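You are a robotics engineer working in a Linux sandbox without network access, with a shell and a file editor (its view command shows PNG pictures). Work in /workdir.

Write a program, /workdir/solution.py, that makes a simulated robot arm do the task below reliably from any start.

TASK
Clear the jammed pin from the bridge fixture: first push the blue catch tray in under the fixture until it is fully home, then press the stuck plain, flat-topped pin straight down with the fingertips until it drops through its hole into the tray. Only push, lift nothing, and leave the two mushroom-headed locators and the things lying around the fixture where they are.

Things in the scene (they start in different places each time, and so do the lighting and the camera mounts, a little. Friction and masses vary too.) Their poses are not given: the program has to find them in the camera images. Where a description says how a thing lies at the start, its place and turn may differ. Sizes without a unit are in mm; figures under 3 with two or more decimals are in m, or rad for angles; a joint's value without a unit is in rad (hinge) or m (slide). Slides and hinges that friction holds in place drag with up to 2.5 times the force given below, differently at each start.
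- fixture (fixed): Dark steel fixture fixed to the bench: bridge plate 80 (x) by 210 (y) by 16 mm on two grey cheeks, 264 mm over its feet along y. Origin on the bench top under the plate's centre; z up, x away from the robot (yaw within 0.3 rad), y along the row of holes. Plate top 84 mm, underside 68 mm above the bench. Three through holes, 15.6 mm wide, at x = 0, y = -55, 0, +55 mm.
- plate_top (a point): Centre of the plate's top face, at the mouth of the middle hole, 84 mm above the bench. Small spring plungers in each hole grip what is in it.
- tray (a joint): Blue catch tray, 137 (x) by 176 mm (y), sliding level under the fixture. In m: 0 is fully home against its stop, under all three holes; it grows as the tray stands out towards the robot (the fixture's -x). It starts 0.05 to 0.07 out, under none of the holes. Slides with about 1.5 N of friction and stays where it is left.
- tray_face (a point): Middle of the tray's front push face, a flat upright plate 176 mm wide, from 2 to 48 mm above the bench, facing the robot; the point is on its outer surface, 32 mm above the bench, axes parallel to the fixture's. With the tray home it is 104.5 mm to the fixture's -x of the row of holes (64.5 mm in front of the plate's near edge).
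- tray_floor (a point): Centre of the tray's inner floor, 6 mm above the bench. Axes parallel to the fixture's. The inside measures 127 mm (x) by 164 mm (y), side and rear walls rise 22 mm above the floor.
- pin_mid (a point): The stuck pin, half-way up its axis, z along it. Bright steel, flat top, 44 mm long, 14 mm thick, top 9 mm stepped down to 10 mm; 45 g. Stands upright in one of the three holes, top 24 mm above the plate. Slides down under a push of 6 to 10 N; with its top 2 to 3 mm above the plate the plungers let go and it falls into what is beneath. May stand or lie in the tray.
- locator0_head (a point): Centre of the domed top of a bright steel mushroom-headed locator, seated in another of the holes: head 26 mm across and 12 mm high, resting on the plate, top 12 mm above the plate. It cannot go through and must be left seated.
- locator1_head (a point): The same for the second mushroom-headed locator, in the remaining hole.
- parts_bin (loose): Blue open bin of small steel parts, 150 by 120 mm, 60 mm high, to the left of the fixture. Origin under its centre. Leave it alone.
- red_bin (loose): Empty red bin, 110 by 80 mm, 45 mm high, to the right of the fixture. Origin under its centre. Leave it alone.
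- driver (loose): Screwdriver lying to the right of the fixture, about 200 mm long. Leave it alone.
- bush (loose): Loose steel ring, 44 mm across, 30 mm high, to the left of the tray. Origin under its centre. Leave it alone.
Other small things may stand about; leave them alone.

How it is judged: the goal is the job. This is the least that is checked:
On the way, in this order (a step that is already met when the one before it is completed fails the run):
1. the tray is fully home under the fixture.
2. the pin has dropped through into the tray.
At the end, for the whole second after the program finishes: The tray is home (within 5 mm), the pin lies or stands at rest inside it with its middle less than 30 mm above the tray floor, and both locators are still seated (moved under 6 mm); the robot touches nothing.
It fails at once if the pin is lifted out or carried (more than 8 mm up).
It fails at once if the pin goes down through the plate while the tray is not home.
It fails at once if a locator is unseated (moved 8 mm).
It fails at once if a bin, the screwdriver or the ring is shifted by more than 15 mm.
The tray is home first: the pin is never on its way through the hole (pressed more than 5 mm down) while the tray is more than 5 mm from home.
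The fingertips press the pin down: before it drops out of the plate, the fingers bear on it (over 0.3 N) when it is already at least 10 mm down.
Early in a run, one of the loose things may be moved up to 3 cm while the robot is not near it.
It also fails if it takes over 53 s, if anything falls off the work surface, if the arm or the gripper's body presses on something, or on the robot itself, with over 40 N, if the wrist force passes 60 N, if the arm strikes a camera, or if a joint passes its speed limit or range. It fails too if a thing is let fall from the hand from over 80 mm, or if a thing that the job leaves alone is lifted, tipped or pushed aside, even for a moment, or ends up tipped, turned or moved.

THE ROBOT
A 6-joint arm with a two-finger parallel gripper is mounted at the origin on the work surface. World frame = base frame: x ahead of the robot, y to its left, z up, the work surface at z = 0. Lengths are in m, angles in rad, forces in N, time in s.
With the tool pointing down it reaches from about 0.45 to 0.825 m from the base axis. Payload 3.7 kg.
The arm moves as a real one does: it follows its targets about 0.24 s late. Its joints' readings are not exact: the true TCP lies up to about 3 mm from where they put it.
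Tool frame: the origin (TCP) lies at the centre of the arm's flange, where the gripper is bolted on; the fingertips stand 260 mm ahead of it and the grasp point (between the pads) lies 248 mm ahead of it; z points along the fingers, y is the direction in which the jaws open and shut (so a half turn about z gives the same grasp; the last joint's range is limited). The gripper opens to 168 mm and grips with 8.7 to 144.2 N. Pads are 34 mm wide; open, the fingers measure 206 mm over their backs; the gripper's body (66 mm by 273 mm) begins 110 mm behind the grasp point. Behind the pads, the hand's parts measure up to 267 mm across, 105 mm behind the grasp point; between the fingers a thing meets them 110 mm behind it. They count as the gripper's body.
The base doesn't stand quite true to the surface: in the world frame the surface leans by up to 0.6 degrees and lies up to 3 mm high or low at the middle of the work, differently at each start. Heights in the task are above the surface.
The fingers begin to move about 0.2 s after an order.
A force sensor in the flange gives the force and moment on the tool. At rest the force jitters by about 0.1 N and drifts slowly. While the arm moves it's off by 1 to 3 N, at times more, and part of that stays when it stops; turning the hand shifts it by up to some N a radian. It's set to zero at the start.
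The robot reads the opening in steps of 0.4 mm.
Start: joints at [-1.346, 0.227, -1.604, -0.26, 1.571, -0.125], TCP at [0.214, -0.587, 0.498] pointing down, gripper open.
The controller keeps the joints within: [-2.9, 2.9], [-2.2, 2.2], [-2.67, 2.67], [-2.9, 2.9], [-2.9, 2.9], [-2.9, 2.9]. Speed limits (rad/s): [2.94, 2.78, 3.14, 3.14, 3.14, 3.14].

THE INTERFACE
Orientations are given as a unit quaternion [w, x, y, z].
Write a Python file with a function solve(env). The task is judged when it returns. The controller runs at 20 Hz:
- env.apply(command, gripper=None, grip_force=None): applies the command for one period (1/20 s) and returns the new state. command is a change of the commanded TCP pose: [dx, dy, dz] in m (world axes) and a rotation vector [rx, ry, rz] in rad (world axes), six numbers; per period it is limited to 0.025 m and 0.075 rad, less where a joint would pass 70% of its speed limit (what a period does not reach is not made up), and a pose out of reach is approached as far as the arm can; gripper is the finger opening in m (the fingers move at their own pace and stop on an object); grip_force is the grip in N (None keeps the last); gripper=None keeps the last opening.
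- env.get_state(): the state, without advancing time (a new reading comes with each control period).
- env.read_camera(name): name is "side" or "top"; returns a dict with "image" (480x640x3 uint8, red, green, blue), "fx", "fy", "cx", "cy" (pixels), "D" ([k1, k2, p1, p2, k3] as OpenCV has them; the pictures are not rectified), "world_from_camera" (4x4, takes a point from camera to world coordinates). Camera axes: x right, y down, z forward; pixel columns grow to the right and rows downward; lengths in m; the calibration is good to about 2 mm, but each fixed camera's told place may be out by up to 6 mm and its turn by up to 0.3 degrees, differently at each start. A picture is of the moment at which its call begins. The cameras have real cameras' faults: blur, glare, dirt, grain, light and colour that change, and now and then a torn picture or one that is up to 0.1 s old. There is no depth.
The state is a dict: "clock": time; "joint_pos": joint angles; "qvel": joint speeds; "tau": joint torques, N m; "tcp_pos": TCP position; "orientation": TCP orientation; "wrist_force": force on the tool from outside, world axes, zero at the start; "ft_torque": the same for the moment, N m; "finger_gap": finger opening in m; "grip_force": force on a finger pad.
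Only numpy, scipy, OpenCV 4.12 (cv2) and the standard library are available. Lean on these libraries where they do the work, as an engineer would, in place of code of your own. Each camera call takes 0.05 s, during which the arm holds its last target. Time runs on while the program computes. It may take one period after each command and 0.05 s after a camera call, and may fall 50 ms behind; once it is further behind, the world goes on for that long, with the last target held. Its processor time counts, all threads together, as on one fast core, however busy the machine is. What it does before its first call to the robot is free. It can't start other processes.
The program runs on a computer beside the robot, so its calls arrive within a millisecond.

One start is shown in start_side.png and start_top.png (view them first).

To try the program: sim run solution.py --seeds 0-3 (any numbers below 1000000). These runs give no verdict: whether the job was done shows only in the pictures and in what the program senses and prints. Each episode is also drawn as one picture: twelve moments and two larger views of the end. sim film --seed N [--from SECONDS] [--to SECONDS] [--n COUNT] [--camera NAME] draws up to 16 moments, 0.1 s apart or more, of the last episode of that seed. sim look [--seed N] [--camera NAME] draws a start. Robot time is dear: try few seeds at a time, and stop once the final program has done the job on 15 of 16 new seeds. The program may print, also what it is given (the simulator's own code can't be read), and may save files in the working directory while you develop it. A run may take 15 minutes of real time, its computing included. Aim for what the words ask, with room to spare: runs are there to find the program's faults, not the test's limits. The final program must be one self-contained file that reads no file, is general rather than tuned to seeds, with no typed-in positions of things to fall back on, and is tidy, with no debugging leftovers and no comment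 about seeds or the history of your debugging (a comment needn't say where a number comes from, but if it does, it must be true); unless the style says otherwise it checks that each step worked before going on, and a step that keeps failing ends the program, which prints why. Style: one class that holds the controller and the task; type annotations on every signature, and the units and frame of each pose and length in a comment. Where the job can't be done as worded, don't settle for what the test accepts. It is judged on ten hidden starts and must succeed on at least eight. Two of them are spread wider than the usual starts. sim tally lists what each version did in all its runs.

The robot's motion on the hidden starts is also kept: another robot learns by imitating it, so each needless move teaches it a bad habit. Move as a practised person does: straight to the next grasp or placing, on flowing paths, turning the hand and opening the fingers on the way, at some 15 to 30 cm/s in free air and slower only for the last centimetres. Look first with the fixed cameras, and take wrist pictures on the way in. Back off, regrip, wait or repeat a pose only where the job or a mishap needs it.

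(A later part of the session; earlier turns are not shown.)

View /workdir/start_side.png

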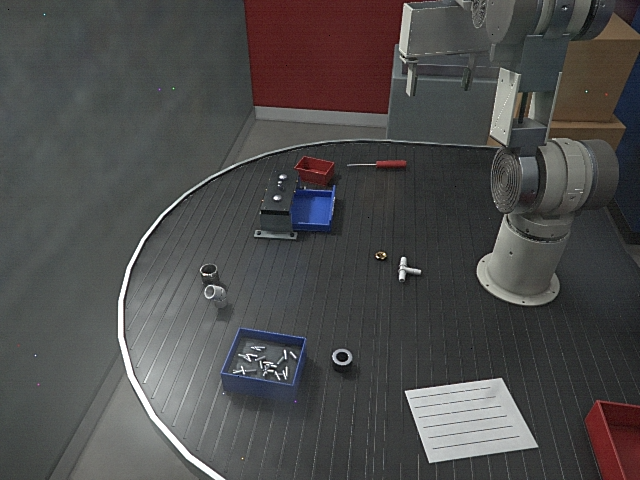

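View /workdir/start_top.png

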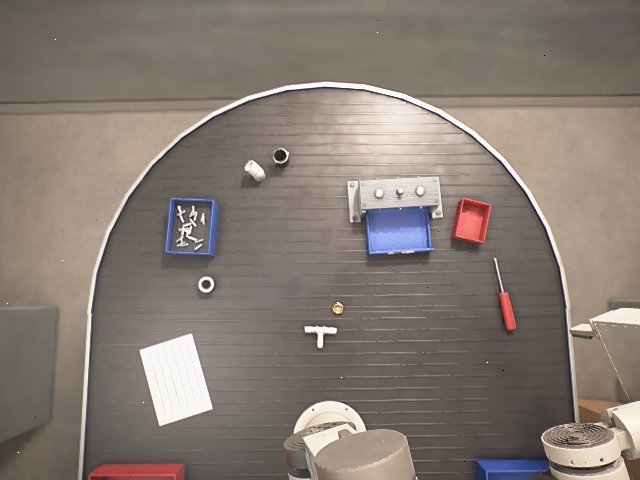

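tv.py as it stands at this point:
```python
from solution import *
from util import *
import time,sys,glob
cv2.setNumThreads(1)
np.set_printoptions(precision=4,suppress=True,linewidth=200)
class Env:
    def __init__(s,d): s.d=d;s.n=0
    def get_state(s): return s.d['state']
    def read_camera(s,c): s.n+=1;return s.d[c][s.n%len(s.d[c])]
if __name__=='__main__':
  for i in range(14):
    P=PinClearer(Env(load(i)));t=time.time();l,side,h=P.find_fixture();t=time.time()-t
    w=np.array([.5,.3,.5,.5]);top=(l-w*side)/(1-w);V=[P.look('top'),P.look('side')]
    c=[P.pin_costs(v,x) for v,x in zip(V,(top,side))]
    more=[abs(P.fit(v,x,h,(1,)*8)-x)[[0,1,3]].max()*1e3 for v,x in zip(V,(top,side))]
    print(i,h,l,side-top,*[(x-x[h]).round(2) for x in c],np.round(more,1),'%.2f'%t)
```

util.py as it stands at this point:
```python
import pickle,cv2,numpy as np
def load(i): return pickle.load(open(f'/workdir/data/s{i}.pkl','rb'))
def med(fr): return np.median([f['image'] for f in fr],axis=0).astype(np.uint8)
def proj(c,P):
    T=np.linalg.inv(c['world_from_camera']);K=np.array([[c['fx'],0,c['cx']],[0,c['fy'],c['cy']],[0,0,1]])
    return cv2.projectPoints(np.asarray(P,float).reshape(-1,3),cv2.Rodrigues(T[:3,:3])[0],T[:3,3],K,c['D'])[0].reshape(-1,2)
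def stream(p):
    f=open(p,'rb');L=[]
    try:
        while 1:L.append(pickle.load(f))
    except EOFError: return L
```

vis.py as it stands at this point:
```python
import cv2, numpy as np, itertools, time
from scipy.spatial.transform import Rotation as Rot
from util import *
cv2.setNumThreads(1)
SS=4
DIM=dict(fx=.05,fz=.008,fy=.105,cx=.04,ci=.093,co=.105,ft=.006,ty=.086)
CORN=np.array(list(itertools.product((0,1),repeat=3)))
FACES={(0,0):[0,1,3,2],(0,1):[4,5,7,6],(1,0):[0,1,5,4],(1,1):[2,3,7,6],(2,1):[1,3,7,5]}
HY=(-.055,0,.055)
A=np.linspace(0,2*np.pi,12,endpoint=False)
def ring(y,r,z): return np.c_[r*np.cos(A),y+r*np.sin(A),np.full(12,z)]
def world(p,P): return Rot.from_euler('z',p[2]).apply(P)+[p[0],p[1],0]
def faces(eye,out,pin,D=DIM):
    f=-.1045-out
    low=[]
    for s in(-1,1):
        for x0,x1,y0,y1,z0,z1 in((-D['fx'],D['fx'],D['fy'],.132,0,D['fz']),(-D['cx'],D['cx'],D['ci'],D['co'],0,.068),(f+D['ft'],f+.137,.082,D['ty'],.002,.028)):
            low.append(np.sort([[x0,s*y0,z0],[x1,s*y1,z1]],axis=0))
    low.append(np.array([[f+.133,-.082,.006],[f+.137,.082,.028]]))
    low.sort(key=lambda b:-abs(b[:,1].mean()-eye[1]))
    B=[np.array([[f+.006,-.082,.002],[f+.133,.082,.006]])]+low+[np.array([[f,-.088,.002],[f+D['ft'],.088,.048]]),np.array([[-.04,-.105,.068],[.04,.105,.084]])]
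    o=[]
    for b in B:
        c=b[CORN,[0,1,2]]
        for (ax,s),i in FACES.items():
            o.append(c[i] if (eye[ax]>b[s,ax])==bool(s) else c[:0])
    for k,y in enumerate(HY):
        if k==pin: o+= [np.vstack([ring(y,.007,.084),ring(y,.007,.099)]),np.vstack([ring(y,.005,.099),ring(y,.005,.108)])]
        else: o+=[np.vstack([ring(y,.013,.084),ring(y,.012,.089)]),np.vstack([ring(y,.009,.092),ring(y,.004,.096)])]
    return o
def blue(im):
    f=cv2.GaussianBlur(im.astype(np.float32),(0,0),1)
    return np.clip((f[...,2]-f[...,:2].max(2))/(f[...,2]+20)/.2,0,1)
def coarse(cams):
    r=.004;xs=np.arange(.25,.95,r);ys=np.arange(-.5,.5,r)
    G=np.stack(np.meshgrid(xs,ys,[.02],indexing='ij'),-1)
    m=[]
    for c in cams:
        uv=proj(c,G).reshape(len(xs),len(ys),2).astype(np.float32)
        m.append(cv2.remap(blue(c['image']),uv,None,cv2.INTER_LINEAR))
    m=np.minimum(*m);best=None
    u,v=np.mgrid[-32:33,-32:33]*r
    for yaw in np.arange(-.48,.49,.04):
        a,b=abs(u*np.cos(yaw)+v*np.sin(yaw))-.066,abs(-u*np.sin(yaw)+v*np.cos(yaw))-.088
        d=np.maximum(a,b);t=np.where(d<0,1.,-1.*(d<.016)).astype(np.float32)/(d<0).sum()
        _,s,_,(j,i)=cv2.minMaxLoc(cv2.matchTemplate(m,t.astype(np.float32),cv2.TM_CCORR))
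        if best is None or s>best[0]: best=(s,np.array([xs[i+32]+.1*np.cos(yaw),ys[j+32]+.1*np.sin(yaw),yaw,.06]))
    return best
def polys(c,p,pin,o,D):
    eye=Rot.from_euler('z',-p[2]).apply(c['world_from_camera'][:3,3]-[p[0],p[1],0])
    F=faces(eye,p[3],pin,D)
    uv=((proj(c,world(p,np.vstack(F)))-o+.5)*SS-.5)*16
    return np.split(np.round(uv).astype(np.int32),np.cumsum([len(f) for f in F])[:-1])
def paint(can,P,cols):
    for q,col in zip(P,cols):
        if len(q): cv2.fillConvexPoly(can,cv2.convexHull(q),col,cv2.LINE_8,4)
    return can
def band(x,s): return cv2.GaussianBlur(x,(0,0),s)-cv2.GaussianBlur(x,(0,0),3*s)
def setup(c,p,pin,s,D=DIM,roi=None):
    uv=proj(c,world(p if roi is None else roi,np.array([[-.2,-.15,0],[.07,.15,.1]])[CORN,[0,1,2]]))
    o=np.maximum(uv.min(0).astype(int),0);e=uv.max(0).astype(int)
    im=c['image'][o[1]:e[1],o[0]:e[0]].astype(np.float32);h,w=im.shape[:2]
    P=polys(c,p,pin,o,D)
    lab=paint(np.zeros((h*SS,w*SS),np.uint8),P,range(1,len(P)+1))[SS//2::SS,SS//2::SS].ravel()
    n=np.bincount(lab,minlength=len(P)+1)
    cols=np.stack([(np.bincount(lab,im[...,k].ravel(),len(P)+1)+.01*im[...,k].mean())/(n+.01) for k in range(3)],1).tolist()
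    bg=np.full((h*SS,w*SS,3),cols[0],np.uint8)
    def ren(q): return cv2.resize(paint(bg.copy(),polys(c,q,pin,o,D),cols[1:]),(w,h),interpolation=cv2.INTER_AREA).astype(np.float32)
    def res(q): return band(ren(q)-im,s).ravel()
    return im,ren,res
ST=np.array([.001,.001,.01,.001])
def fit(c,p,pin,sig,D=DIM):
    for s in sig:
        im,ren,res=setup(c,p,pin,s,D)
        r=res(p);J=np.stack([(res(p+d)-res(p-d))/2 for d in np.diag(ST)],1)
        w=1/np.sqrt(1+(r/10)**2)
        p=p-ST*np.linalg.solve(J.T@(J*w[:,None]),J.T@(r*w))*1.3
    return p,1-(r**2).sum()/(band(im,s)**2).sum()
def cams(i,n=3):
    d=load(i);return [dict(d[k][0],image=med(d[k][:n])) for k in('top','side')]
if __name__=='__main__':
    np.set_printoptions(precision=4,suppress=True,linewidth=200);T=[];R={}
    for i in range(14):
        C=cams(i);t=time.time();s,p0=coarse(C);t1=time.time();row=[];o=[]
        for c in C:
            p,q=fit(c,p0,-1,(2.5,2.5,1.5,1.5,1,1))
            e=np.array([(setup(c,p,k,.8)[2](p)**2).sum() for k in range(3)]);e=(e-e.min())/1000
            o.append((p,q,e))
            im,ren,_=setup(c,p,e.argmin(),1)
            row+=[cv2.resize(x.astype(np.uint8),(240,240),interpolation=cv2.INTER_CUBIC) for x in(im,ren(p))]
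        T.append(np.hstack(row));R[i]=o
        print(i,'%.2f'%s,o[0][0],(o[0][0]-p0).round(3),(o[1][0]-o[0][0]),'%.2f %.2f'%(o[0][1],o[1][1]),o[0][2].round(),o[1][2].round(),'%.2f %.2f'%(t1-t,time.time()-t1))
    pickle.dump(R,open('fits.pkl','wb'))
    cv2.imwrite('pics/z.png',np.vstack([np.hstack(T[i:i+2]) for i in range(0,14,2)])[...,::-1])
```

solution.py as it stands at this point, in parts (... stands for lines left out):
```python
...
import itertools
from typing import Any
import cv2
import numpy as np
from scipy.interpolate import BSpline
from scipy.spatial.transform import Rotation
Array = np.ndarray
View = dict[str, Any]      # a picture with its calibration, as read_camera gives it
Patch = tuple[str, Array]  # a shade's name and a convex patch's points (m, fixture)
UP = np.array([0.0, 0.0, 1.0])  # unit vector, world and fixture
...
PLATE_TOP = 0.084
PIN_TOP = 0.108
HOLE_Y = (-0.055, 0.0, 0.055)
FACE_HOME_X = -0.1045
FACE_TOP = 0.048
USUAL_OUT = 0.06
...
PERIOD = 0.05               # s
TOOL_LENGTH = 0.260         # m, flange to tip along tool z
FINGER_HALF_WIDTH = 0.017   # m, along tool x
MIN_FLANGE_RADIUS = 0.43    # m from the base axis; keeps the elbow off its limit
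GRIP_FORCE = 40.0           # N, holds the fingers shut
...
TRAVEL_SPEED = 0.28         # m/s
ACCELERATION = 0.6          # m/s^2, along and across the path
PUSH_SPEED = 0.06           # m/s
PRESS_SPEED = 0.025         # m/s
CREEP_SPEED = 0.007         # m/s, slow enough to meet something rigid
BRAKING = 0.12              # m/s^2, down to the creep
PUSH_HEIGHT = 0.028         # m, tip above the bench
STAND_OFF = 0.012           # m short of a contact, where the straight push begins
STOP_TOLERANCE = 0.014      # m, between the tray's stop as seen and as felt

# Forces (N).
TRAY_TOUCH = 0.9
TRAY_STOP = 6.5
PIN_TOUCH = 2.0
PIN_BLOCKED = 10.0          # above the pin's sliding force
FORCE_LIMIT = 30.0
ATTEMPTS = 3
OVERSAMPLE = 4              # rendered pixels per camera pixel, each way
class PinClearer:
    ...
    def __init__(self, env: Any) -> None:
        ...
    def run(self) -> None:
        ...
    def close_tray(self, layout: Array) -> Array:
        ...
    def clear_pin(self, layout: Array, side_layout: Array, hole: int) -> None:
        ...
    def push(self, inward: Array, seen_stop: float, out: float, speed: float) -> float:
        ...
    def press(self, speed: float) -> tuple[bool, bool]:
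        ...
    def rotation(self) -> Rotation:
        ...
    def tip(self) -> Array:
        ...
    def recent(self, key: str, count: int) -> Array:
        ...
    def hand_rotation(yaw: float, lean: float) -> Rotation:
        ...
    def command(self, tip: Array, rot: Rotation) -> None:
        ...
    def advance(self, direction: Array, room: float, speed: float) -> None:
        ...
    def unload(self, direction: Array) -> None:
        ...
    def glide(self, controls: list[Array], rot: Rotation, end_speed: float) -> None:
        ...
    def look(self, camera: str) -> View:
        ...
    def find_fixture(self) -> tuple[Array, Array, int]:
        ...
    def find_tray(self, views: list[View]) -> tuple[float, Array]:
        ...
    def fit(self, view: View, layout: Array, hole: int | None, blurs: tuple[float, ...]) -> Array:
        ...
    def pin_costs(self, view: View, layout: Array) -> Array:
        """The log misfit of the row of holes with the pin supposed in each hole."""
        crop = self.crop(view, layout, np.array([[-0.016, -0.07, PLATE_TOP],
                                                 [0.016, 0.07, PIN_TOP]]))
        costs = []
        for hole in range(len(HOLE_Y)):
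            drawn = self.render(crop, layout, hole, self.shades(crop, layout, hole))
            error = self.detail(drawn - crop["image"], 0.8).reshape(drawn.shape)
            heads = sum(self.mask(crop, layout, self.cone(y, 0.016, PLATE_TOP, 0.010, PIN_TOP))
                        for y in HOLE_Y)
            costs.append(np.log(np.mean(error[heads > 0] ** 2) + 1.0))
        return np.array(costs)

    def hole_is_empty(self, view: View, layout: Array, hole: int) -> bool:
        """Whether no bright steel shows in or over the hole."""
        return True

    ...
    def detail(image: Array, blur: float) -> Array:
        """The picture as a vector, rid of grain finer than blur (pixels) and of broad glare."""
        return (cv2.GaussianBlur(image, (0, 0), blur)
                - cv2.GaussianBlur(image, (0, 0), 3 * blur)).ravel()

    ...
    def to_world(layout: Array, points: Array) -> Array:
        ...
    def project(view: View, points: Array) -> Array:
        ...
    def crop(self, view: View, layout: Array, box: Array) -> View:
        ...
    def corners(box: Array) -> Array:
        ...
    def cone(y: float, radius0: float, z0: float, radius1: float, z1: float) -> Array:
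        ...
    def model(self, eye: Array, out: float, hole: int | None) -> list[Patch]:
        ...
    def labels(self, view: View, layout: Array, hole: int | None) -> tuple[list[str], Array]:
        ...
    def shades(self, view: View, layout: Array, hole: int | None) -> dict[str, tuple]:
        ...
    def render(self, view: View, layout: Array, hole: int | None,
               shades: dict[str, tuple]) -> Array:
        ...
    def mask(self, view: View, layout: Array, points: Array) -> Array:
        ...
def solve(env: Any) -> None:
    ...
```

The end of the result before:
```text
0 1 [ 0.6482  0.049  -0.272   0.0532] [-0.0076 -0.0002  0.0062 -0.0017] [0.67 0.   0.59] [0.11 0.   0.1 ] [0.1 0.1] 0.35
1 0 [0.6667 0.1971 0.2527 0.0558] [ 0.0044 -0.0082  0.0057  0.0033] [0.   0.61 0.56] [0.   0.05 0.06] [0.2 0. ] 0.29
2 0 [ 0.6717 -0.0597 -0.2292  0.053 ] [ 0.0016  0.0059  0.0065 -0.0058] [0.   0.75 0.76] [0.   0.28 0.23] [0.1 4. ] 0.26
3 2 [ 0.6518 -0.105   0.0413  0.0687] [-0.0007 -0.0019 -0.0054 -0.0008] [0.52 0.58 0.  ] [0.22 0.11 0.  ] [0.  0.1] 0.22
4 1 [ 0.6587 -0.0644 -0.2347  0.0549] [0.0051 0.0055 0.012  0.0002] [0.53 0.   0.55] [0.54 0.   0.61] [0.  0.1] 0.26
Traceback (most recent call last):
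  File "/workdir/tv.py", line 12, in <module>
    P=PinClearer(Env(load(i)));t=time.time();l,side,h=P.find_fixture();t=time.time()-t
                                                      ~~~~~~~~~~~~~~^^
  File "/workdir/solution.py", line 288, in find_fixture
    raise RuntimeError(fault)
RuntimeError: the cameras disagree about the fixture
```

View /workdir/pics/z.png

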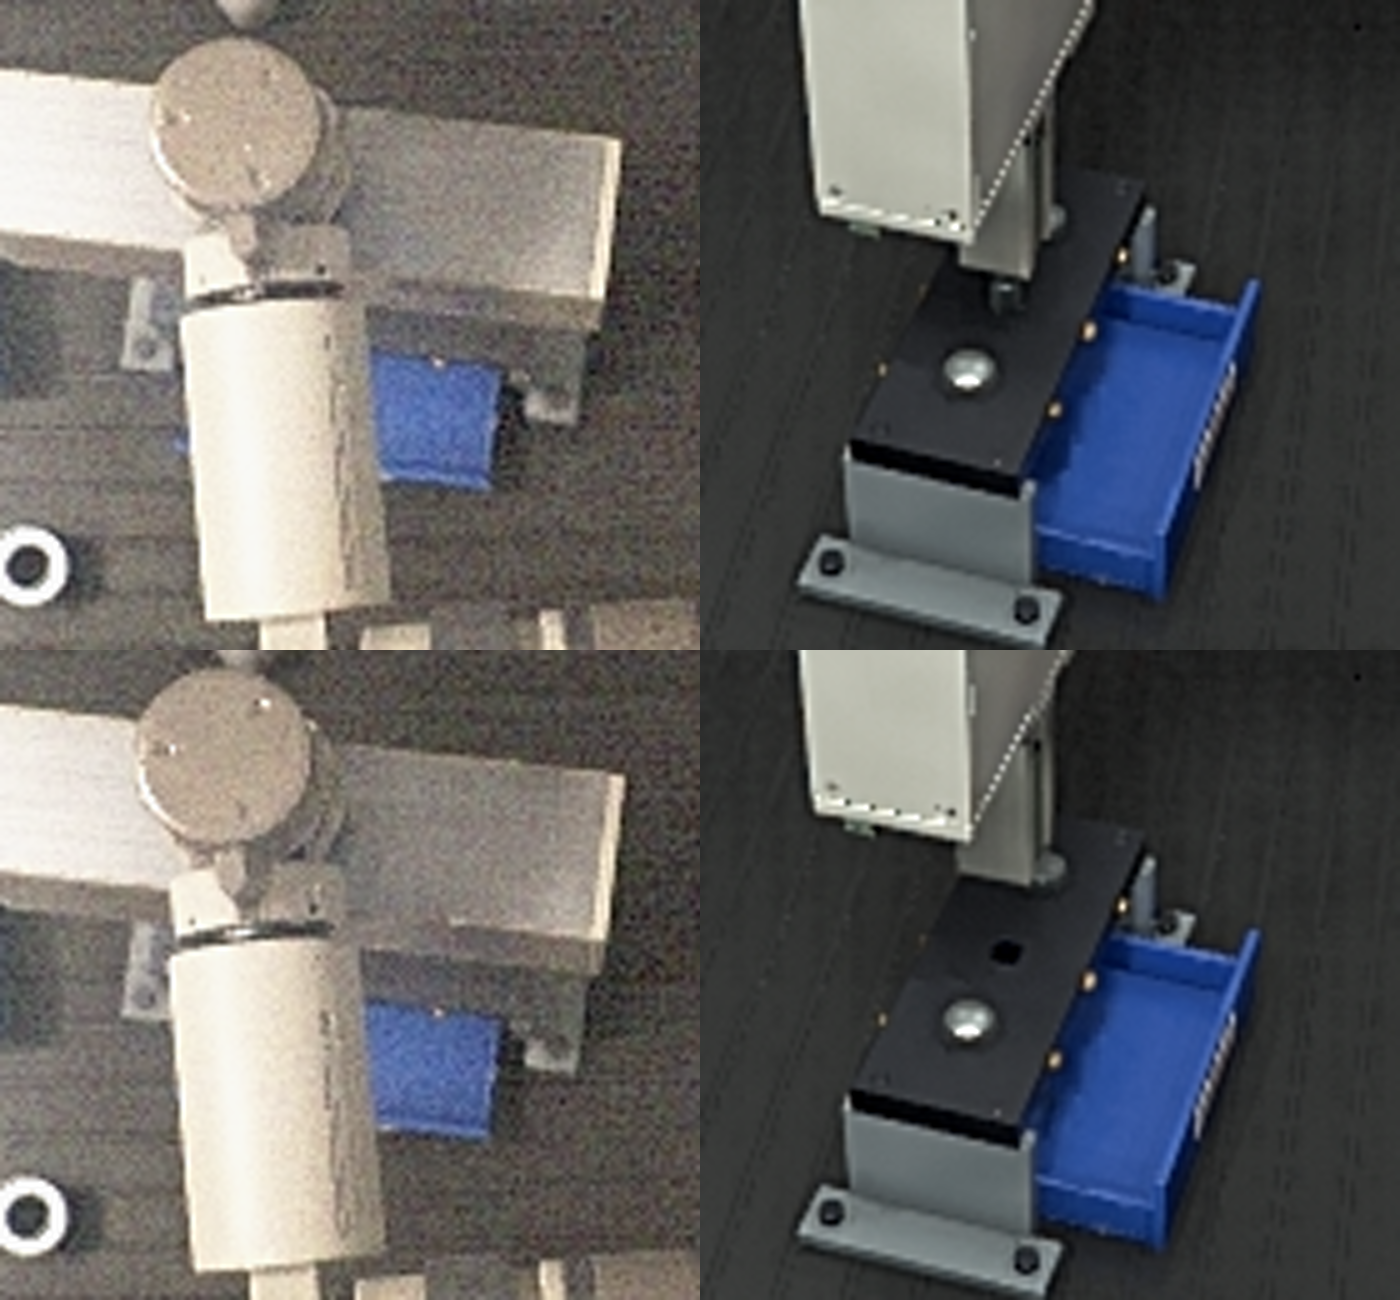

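```bash
cd /workdir; cat > t2.py <<'E'
from tv import *
class NoLabel(PinClearer):
    def model(s,*a): return [p for p in PinClearer.model(s,*a) if p[0]!='label']
def chroma(w):
    def detail(image,blur):
        image=cv2.transform(image,np.array([[w/3]*3,[-.5,-.5,1]]))
        return PinClearer.detail(image,blur)
    return staticmethod(detail)
class C1(NoLabel): detail=chroma(.5)
class C2(PinClearer): detail=chroma(.5)
ref=pickle.load(open('ref.pkl','rb'))
for i in range(14):
    o=[]
    for K in(PinClearer,NoLabel,C1,C2):
        P=K(Env(load(i)));V=[P.look('top'),P.look('side')];m,g=P.find_tray(V)
        r=[P.fit(v,P.fit(v,g,None,(2.5,2.5,2,1.5,1.5)),ref[2*i][1],(1,1,1)) for v in V]
        o.append('%.1f %.1f (%5.1f %5.1f %5.1f)|'%(r[0][3]*1e3,r[1][3]*1e3,*((r[1]-r[0])[:3]*1e3)))
    print(i,'%.2f'%m,*o)
E
python3 t2.py
```

```text
0 0.80 54.0 52.3 ( -7.6  -0.2   6.2)| 54.5 51.5 ( -7.4  -0.1   6.6)| 53.2 52.5 ( -7.9   0.2   1.1)| 53.5 51.9 ( -8.2   0.5   3.2)|
1 0.86 54.1 57.4 (  4.4  -8.2   5.7)| 54.3 57.4 (  4.4  -8.1   6.0)| 53.7 56.8 (  3.7  -8.4   1.1)| 54.1 56.8 (  3.8  -8.4   0.4)|
2 0.88 55.9 50.1 (  1.6   5.9   6.5)| 55.7 48.9 (  1.7   5.9   6.5)| 54.7 50.3 ( -0.9   6.9  -9.6)| 55.1 55.5 (  1.0   7.1  -1.3)|
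3 0.83 69.1 68.3 ( -0.7  -1.9  -5.4)| 69.7 68.7 ( -0.7  -1.9  -5.3)| 67.6 66.4 ( -1.7  -1.5  -8.1)| 67.8 66.7 ( -1.6  -1.5  -7.5)|
4 0.88 54.8 55.0 (  5.1   5.5  12.0)| 54.6 54.2 (  5.3   5.4  10.9)| 54.9 55.6 (  3.9   5.8  16.6)| 55.3 55.5 (  4.3   5.3  16.5)|
5 0.75 47.2 64.8 (  2.2  -1.0  11.7)| 67.7 64.6 (  1.9  -1.0   9.6)| 65.3 64.6 (  0.8  -0.5   4.8)| 65.7 64.5 (  0.7  -0.6   3.2)|
6 0.88 67.3 66.4 (  3.4  -0.3  -5.7)| 67.9 66.5 (  3.8  -0.2  -0.3)| 67.3 65.2 (  2.7  -0.5  -3.4)| 67.5 66.0 (  2.5  -0.7  -3.7)|
7 0.90 59.7 58.4 (  4.5  -0.3   2.2)| 60.3 58.1 (  4.5  -0.3   2.5)| 59.4 58.2 (  4.7   0.0  -4.0)| 59.6 58.8 (  4.6  -0.0  -5.5)|
8 0.90 67.0 68.8 ( -2.7  -4.4  -0.4)| 66.9 68.8 ( -2.6  -4.4  -0.1)| 66.4 67.4 ( -3.3  -6.9  -5.0)| 66.8 67.4 ( -3.4  -6.9  -4.3)|
9 0.89 72.1 69.7 ( -4.5  14.6   9.6)| 72.3 69.7 ( -4.5  14.6  10.0)| 69.7 69.1 ( -4.8  14.2   5.3)| 69.7 69.1 ( -4.8  14.3   5.5)|
10 0.85 69.4 67.3 (  0.8   9.2  10.7)| 69.5 67.3 (  0.7   9.3  11.9)| 68.3 66.4 ( -0.1   9.1   9.5)| 68.6 67.2 (  0.1   9.4  11.1)|
11 0.89 63.7 61.9 ( 12.9   0.2   9.8)| 63.7 61.0 ( 12.7   0.3   9.5)| 62.3 60.9 ( 11.9   0.5   4.0)| 62.6 61.4 ( 11.9   0.5   4.4)|
12 0.71 54.7 62.7 (  4.7  -0.8  20.4)| 54.6 58.0 (  4.7  -0.8  19.3)| 54.3 56.5 (  4.3  -0.6  17.2)| 54.5 56.6 (  4.4  -0.7  17.2)|
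13 0.91 60.2 55.8 ( -6.6  -5.8   9.9)| 60.2 55.6 ( -6.6  -5.7  10.3)| 58.8 55.0 ( -6.6  -6.2   6.6)| 58.8 55.5 ( -6.6  -6.3   6.8)|
```

```bash
cd /workdir; python3 - <<'E'
s=open('solution.py').read()
s=s.replace('''        """Whether no bright steel shows in or over the hole."""
        return True
''','''        """Whether the hole's mouth shows darker than the plate round it, as no pin does."""
        grey = view["image"].mean(axis=2)
        mouth, edge, plate = (
            self.mask(view, layout, self.cone(HOLE_Y[hole], r, PLATE_TOP, r, PLATE_TOP)) > 0
            for r in (0.004, 0.011, 0.022))  # radii (m)
        return bool(grey[mouth].mean() < 0.9 * np.median(grey[plate & ~edge]))
''')
s=s.replace('''        """The picture as a vector, rid of grain finer than blur (pixels) and of broad glare."""
''','''        """Brightness and blueness as a vector, rid of glare and of grain under blur (pixels)."""
        image = cv2.transform(image, np.array([[1 / 6, 1 / 6, 1 / 6], [-0.5, -0.5, 1.0]]))
''')
s=s.replace('''        costs = []
        for hole in range(len(HOLE_Y)):
''','''        heads = sum(self.mask(crop, layout, self.cone(y, 0.016, PLATE_TOP, 0.010, PIN_TOP))
                    for y in HOLE_Y) > 0
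        costs = []
        for hole in range(len(HOLE_Y)):
''')
s=s.replace('''.reshape(drawn.shape)
            heads = sum(self.mask(crop, layout, self.cone(y, 0.016, PLATE_TOP, 0.010, PIN_TOP))
                        for y in HOLE_Y)
            costs.append(np.log(np.mean(error[heads > 0] ** 2) + 1.0))''','''.reshape(*heads.shape, 2)
            costs.append(np.log(np.mean(error[heads, 0] ** 2) + 0.25))''')
s=s.replace("STOP_TOLERANCE = 0.014","STOP_TOLERANCE = 0.016")
open('solution.py','w').write(s)
E
cat > tail.py <<'E'

import pickle
def solve(env):
    cv2.setNumThreads(1)
    V=[];X={}
    class D(PinClearer):
        def look(s,c): V.append(PinClearer.look(s,c));return V[-1]
        def find_fixture(s):
            X['f']=PinClearer.find_fixture(s);print(X['f']);return X['f']
    P=D(env)
    try: P.run()
    except RuntimeError as e: print('STOP',e)
    k=int(V[0]['world_from_camera'][0,3]*1e7)%100000;print('file',k)
    A=[env.read_camera('side')['image'] for _ in range(30)][::3]
    pickle.dump((P.states,V,X,A),open(f'/workdir/data/r{k}.pkl','wb'))
E
cat > dev.sh <<'E'
cat solution.py tail.py > dev.py; sim run dev.py --seeds $1 | tee dev.log
python3 - <<'F'
import re,os
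for b in open('dev.log').read().split('\nseed '):
    m=re.match(r'(?:seed )?(\d+):.*?file (\d+)',b,re.S)
    if m: os.rename(f'data/r{m[2]}.pkl',f'data/run{m[1]}.pkl')
F
E
python3 tv.py; bash dev.sh 9-11
```

```text
0 1 [ 0.6477  0.0493 -0.2734  0.0527] [-0.0082  0.0005  0.0032 -0.0016] [0.66 0.   0.58] [0.13 0.   0.16] [0.1 0.3] 0.40
1 0 [0.667  0.1972 0.2531 0.0554] [ 0.0038 -0.0084  0.0004  0.0028] [0.   0.53 0.5 ] [0.   0.04 0.04] [0. 0.] 0.37
2 0 [ 0.6712 -0.0592 -0.233   0.0553] [ 0.001   0.0071 -0.0013  0.0005] [0.   0.77 0.81] [0.   0.33 0.26] [0.1 0.6] 0.31
3 2 [ 0.6512 -0.105   0.0395  0.0672] [-0.0016 -0.0015 -0.0075 -0.0011] [0.51 0.56 0.  ] [0.3 0.2 0. ] [0.  0.1] 0.27
4 1 [ 0.659  -0.0648 -0.2334  0.0554] [0.0043 0.0053 0.0165 0.0003] [0.49 0.   0.5 ] [0.51 0.   0.6 ] [0.1 0.5] 0.31
5 2 [ 0.6168  0.1349 -0.1267  0.0651] [ 0.0007 -0.0006  0.0032 -0.0011] [0.57 0.55 0.  ] [0.47 0.53 0.  ] [0.  0.1] 0.31
6 2 [ 0.6545  0.08   -0.0664  0.0668] [ 0.0025 -0.0007 -0.0037 -0.0016] [0.97 0.99 0.  ] [0.47 0.45 0.  ] [0.  0.3] 0.30
7 1 [ 0.5789  0.0466 -0.1539  0.0592] [ 0.0046 -0.     -0.0055 -0.0008] [0.69 0.   0.66] [0.56 0.   0.61] [0.  0.2] 0.31
8 1 [0.6232 0.1449 0.16   0.0671] [-0.0034 -0.0069 -0.0043  0.0006] [0.66 0.   0.63] [0.6  0.   0.65] [0.1 1.7] 0.31
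9 2 [ 0.5945 -0.1404  0.1575  0.0694] [-0.0048  0.0143  0.0055 -0.0006] [1.2  1.24 0.  ] [0.22 0.21 0.  ] [0.5 0.1] 0.27
10 0 [ 0.5826 -0.1427 -0.1951  0.0679] [ 0.0001  0.0094  0.0111 -0.0014] [0.   0.71 0.71] [0.   0.01 0.03] [0.3 0.8] 0.30
11 0 [ 0.6133  0.0974 -0.2615  0.062 ] [ 0.0119  0.0005  0.0044 -0.0013] [0.   1.19 1.19] [0.   0.64 0.66] [0.4 0.3] 0.34
12 1 [ 0.6945 -0.0237 -0.171   0.0556] [ 0.0044 -0.0007  0.0172  0.0021] [0.82 0.   0.79] [1.2  0.   1.21] [0.1 0.2] 0.31
13 1 [ 0.5562  0.1308 -0.1324  0.0572] [-0.0066 -0.0063  0.0068 -0.0033] [0.89 0.   0.84] [0.19 0.   0.05] [0.1 0.3] 0.34
seed 9: ran (12.7 s, 0.25 s of it while the program computed)
  peaks (forces smoothed over 0.04 s; joint_speed as a share of its limit): {'wrist_N': 27.86, 'joint_speed': 0.32}
  printed:
    (array([ 0.5944774 , -0.14045983,  0.15736428,  0.06935449]), array([ 0.59218078, -0.13034992,  0.16083872,  0.06913298]), 2)
    Tray home: its stop felt -3.4 mm from where it was seen.
    Press: pin felt True, felt to let go True, hole empty True.
    file 28423
seed 10: ran (13.47 s, 0.28 s of it while the program computed)
  peaks (forces smoothed over 0.04 s; joint_speed as a share of its limit): {'wrist_N': 21.46, 'joint_speed': 0.28}
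  printed:
    (array([ 0.58269149, -0.14279521, -0.19515731,  0.06796174]), array([ 0.58249478, -0.13622848, -0.1899475 ,  0.0670195 ]), 0)
    Tray home: its stop felt +3.1 mm from where it was seen.
    Press: pin felt True, felt to let go True, hole empty True.
    file 94229
seed 11: ran (14.22 s, 0.33 s of it while the program computed)
  peaks (forces smoothed over 0.04 s; joint_speed as a share of its limit): {'wrist_N': 31.37, 'joint_speed': 0.32}
  printed:
    (array([ 0.61329956,  0.09755746, -0.26009209,  0.06186219]), array([ 0.61936648,  0.09801719, -0.25917668,  0.06176748]), 0)
    Tray home: its stop felt +1.0 mm from where it was seen.
    Press: pin felt True, felt to let go True, hole empty True.
    file 62534
seed 9 drawn, picture: /workdir/pics/film_19_9.png
seed 10 drawn, picture: /workdir/pics/film_19_10.png
seed 11 drawn, picture: /workdir/pics/film_19_11.png
3 run
```

```bash
cd /workdir; cat > plot.py <<'E'
from util import *
import sys
from solution import *
rows=[]
for n in sys.argv[1:]:
    S,V,X,A=pickle.load(open(f'data/run{n}.pkl','rb'));l,sl,h=X['f']
    t=np.array([s['clock'] for s in S]);tip=np.array([s['tcp_pos']+Rotation.from_quat(np.roll(s['orientation'],-1)).apply([0,0,.26]) for s in S])
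    F=np.array([s['wrist_force'] for s in S]);v=np.r_[0,np.linalg.norm(np.diff(tip,axis=0),axis=1)/np.diff(t)]
    im=np.full((360,1000,3),255,np.uint8)
    def pl(im,x,y,c): cv2.polylines(im,[np.c_[x,y].astype(np.int32)],0,c,1,cv2.LINE_AA)
    for k in range(17): cv2.line(im,(k*60,0),(k*60,360),(230,)*3)
    for k in range(4): cv2.line(im,(0,320-k*100),(1000,320-k*100),(220,)*3)
    pl(im,t*60,320-v*1000,(0,0,0));pl(im,t*60,320-F[:,2]*10,(255,0,0));pl(im,t*60,320+F[:,0]*10,(0,0,255));cv2.putText(im,n,(5,20),0,.7,0)
    q=Rotation.from_rotvec([0,0,-l[2]]).apply(tip-[l[0],l[1],0]);b=np.full((360,500,3),255,np.uint8)
    def P(a,c): a=np.array(a);pl(b,420+a[:,0]*1500,350-a[:,1]*1500,c)
    P(q[:,[0,2]]+[.017,0],(0,0,0));P([[-.04,0],[-.04,.084],[-.007,.084],[-.007,.108],[.007,.108],[.007,.084],[.04,.084]],(0,0,255))
    for x in(-.1045,-.1045-l[3]):P([[x,0],[x,.048]],(255,0,0))
    u=proj(V[-1],PinClearer.to_world(sl,np.array([-.03,0,.06])))[0].astype(int)
    c=cv2.resize(A[-1][u[1]-55:u[1]+55,u[0]-55:u[0]+55,::-1],(360,360),interpolation=cv2.INTER_CUBIC)
    rows.append(np.hstack([im,b,c]));print(n,'min j3',min(s['joint_pos'][2] for s in S))
cv2.imwrite('pics/z.png',np.vstack(rows))
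E
python3 plot.py 9 10 11
```

View /workdir/pics/z.png

View /workdir/pics/film_19_11.png

```text
9 min j3 -2.5179293799453006
10 min j3 -2.4638342925927557
11 min j3 -2.5048336633846566
```

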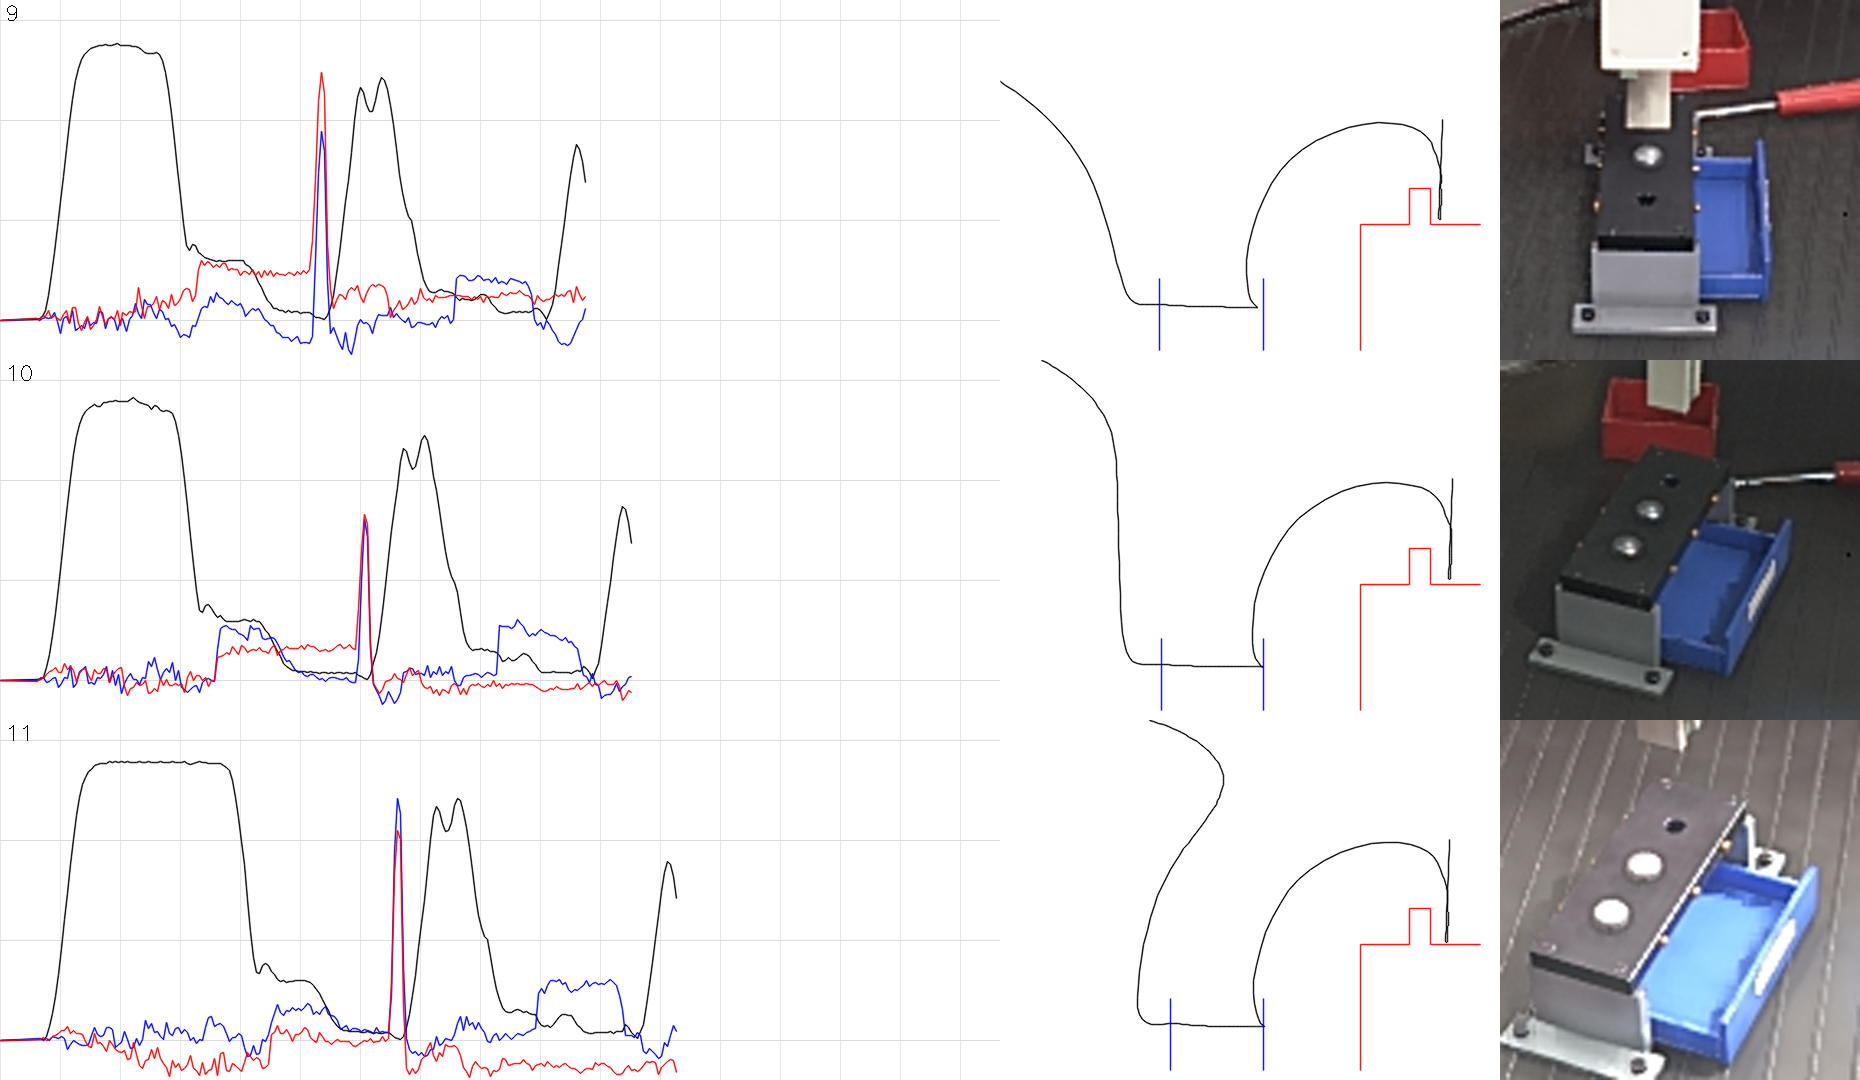

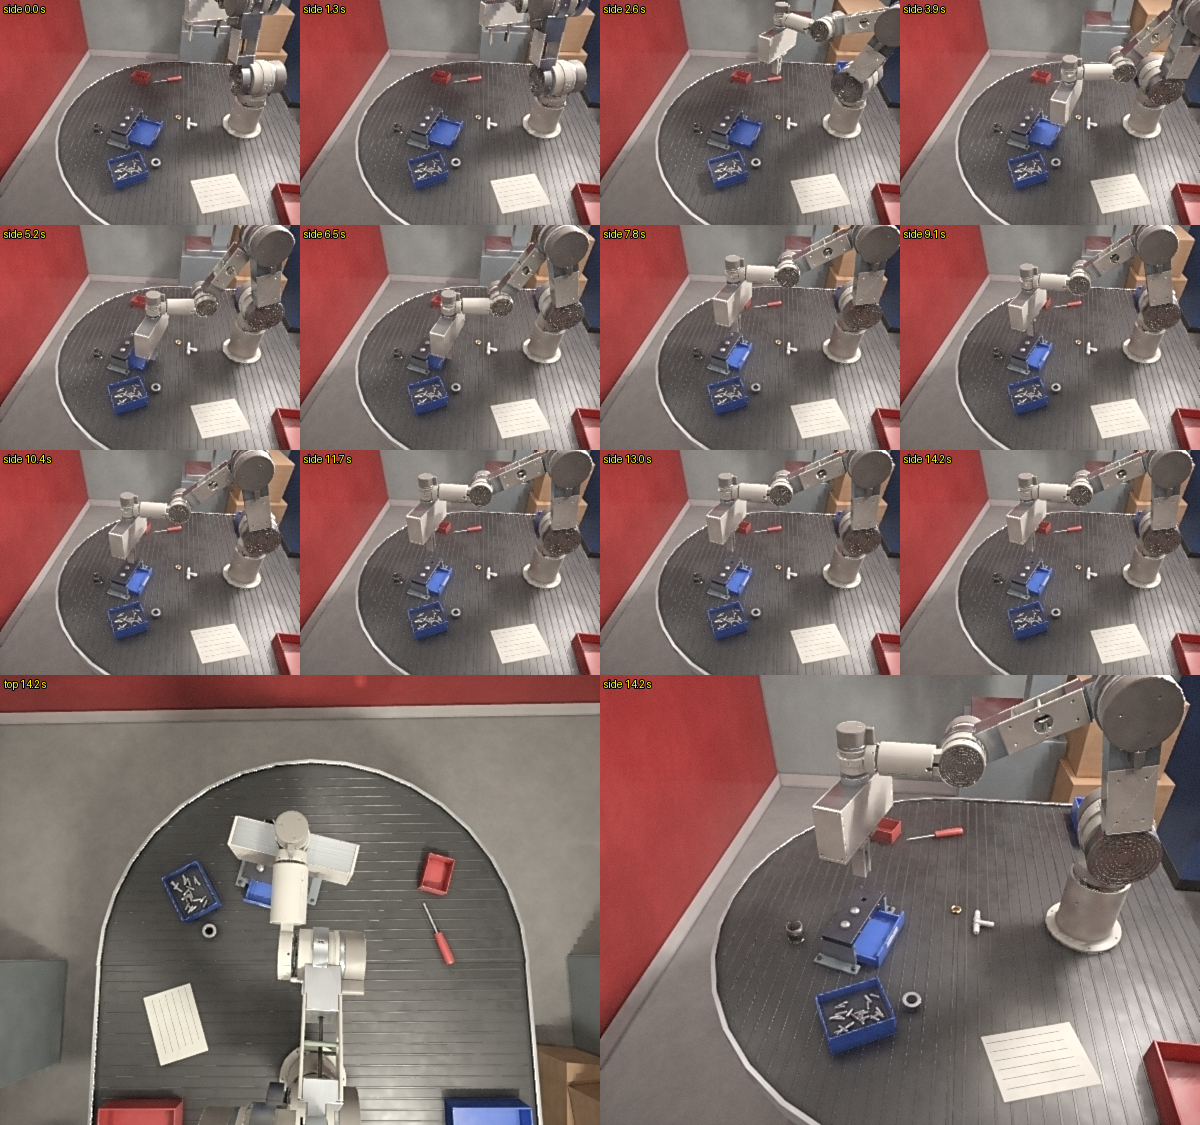

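```bash
cd /workdir; cat > chk.py <<'E'
from tv import *
np.set_printoptions(precision=1)
rows=[]
for n in sys.argv[1:]:
    S,V,X,A=pickle.load(open(f'data/run{n}.pkl','rb'));l,sl,h=X['f'];P=PinClearer(Env({'state':S[0]}))
    for v in(V[1],V[-1]):
        g=v['image'].mean(2);m,e,p=(P.mask(v,sl,P.cone(HOLE_Y[h],r,.084,r,.084))>0 for r in(.004,.011,.022));print(n,m.sum(),g[m].mean().round(),np.median(g[p&~e]).round())
    z=np.array([s['tcp_pos'][2]-.26 for s in S])*1e3;F=np.array([s['wrist_force'][2] for s in S]);k=len(S)-30+z[-30:].argmin()
    print(' '.join('%.1f:%.1f'%x for x in zip(z[k-42:k+4],F[k-42:k+4])))
    u=proj(V[-1],P.to_world(sl,np.array([-.02,HOLE_Y[h],.04])))[0].astype(int)
    rows.append(np.hstack([cv2.resize(np.uint8(a[u[1]-28:u[1]+28,u[0]-28:u[0]+28,::-1]),(448,448),interpolation=cv2.INTER_CUBIC) for a in(V[-1]['image'],np.mean(A[:3],0),np.mean(A[3:6],0),np.mean(A[6:],0))]))
cv2.imwrite('pics/z.png',np.vstack(rows))
E
python3 chk.py 9 10 11
```

View /workdir/pics/z.png

```text
9 10 79.0 75.0
9 10 40.0 69.0
126.7:-0.3 124.1:-0.2 122.1:-0.4 120.5:-0.4 119.1:-0.4 117.8:-0.3 116.4:-0.7 114.9:-0.0 113.4:0.4 112.0:0.2 110.5:0.5 109.1:-0.3 107.8:0.1 106.7:4.1 105.7:4.4 104.7:4.5 103.6:4.3 102.6:3.9 101.7:3.9 100.6:4.1 99.5:4.4 98.2:4.4 97.0:4.0 95.7:4.0 94.7:4.1 93.9:3.8 93.2:4.2 92.8:3.6 92.4:3.8 92.1:3.7 91.8:3.6 91.4:4.1 91.0:4.1 90.6:4.0 90.2:3.9 89.8:3.7 89.4:3.8 89.1:3.4 88.7:2.6 88.1:0.0 87.6:-0.5 87.1:-0.2 86.9:-0.9 86.9:-0.0 86.9:-0.4 87.5:-1.0
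10 6 64.0 57.0
10 6 34.0 55.0
124.7:0.3 123.1:0.5 121.5:0.4 120.1:0.6 118.6:0.7 117.0:0.6 115.5:0.2 114.0:0.5 112.5:0.8 111.1:0.7 109.6:0.4 108.3:0.6 107.1:5.4 106.2:5.4 105.2:5.4 104.1:5.3 103.2:5.1 102.2:5.4 101.1:6.0 99.9:5.6 98.6:5.4 97.4:4.7 96.2:4.4 95.3:4.7 94.5:4.4 94.0:4.8 93.6:5.1 93.3:4.7 92.9:4.6 92.5:4.4 92.1:4.5 91.8:4.3 91.4:4.1 91.0:4.0 90.6:4.3 90.3:3.8 89.9:3.9 89.5:3.3 89.1:3.1 88.7:1.7 88.1:0.4 87.5:0.4 87.1:-0.2 87.2:0.7 87.3:-0.4 88.0:-0.6
11 11 122.0 117.0
11 11 38.0 98.0
118.2:0.3 116.8:0.1 115.3:0.3 113.8:0.6 112.4:0.5 111.0:0.5 109.5:0.7 108.2:0.8 106.9:1.0 105.6:1.2 104.7:4.7 104.0:5.2 103.4:4.7 102.7:5.4 102.1:5.9 101.3:6.0 100.3:5.9 99.2:6.1 97.9:5.6 96.6:5.7 95.4:5.1 94.2:4.8 93.3:5.1 92.5:4.9 91.9:5.2 91.5:5.5 91.1:6.0 90.8:5.4 90.4:5.7 90.0:5.8 89.7:5.5 89.3:5.6 88.9:5.6 88.5:5.9 88.1:6.1 87.8:5.8 87.4:5.4 87.0:4.4 86.6:3.0 85.9:0.5 85.3:0.4 84.9:0.4 84.7:0.2 84.7:0.7 84.8:0.5 85.4:-1.2
```

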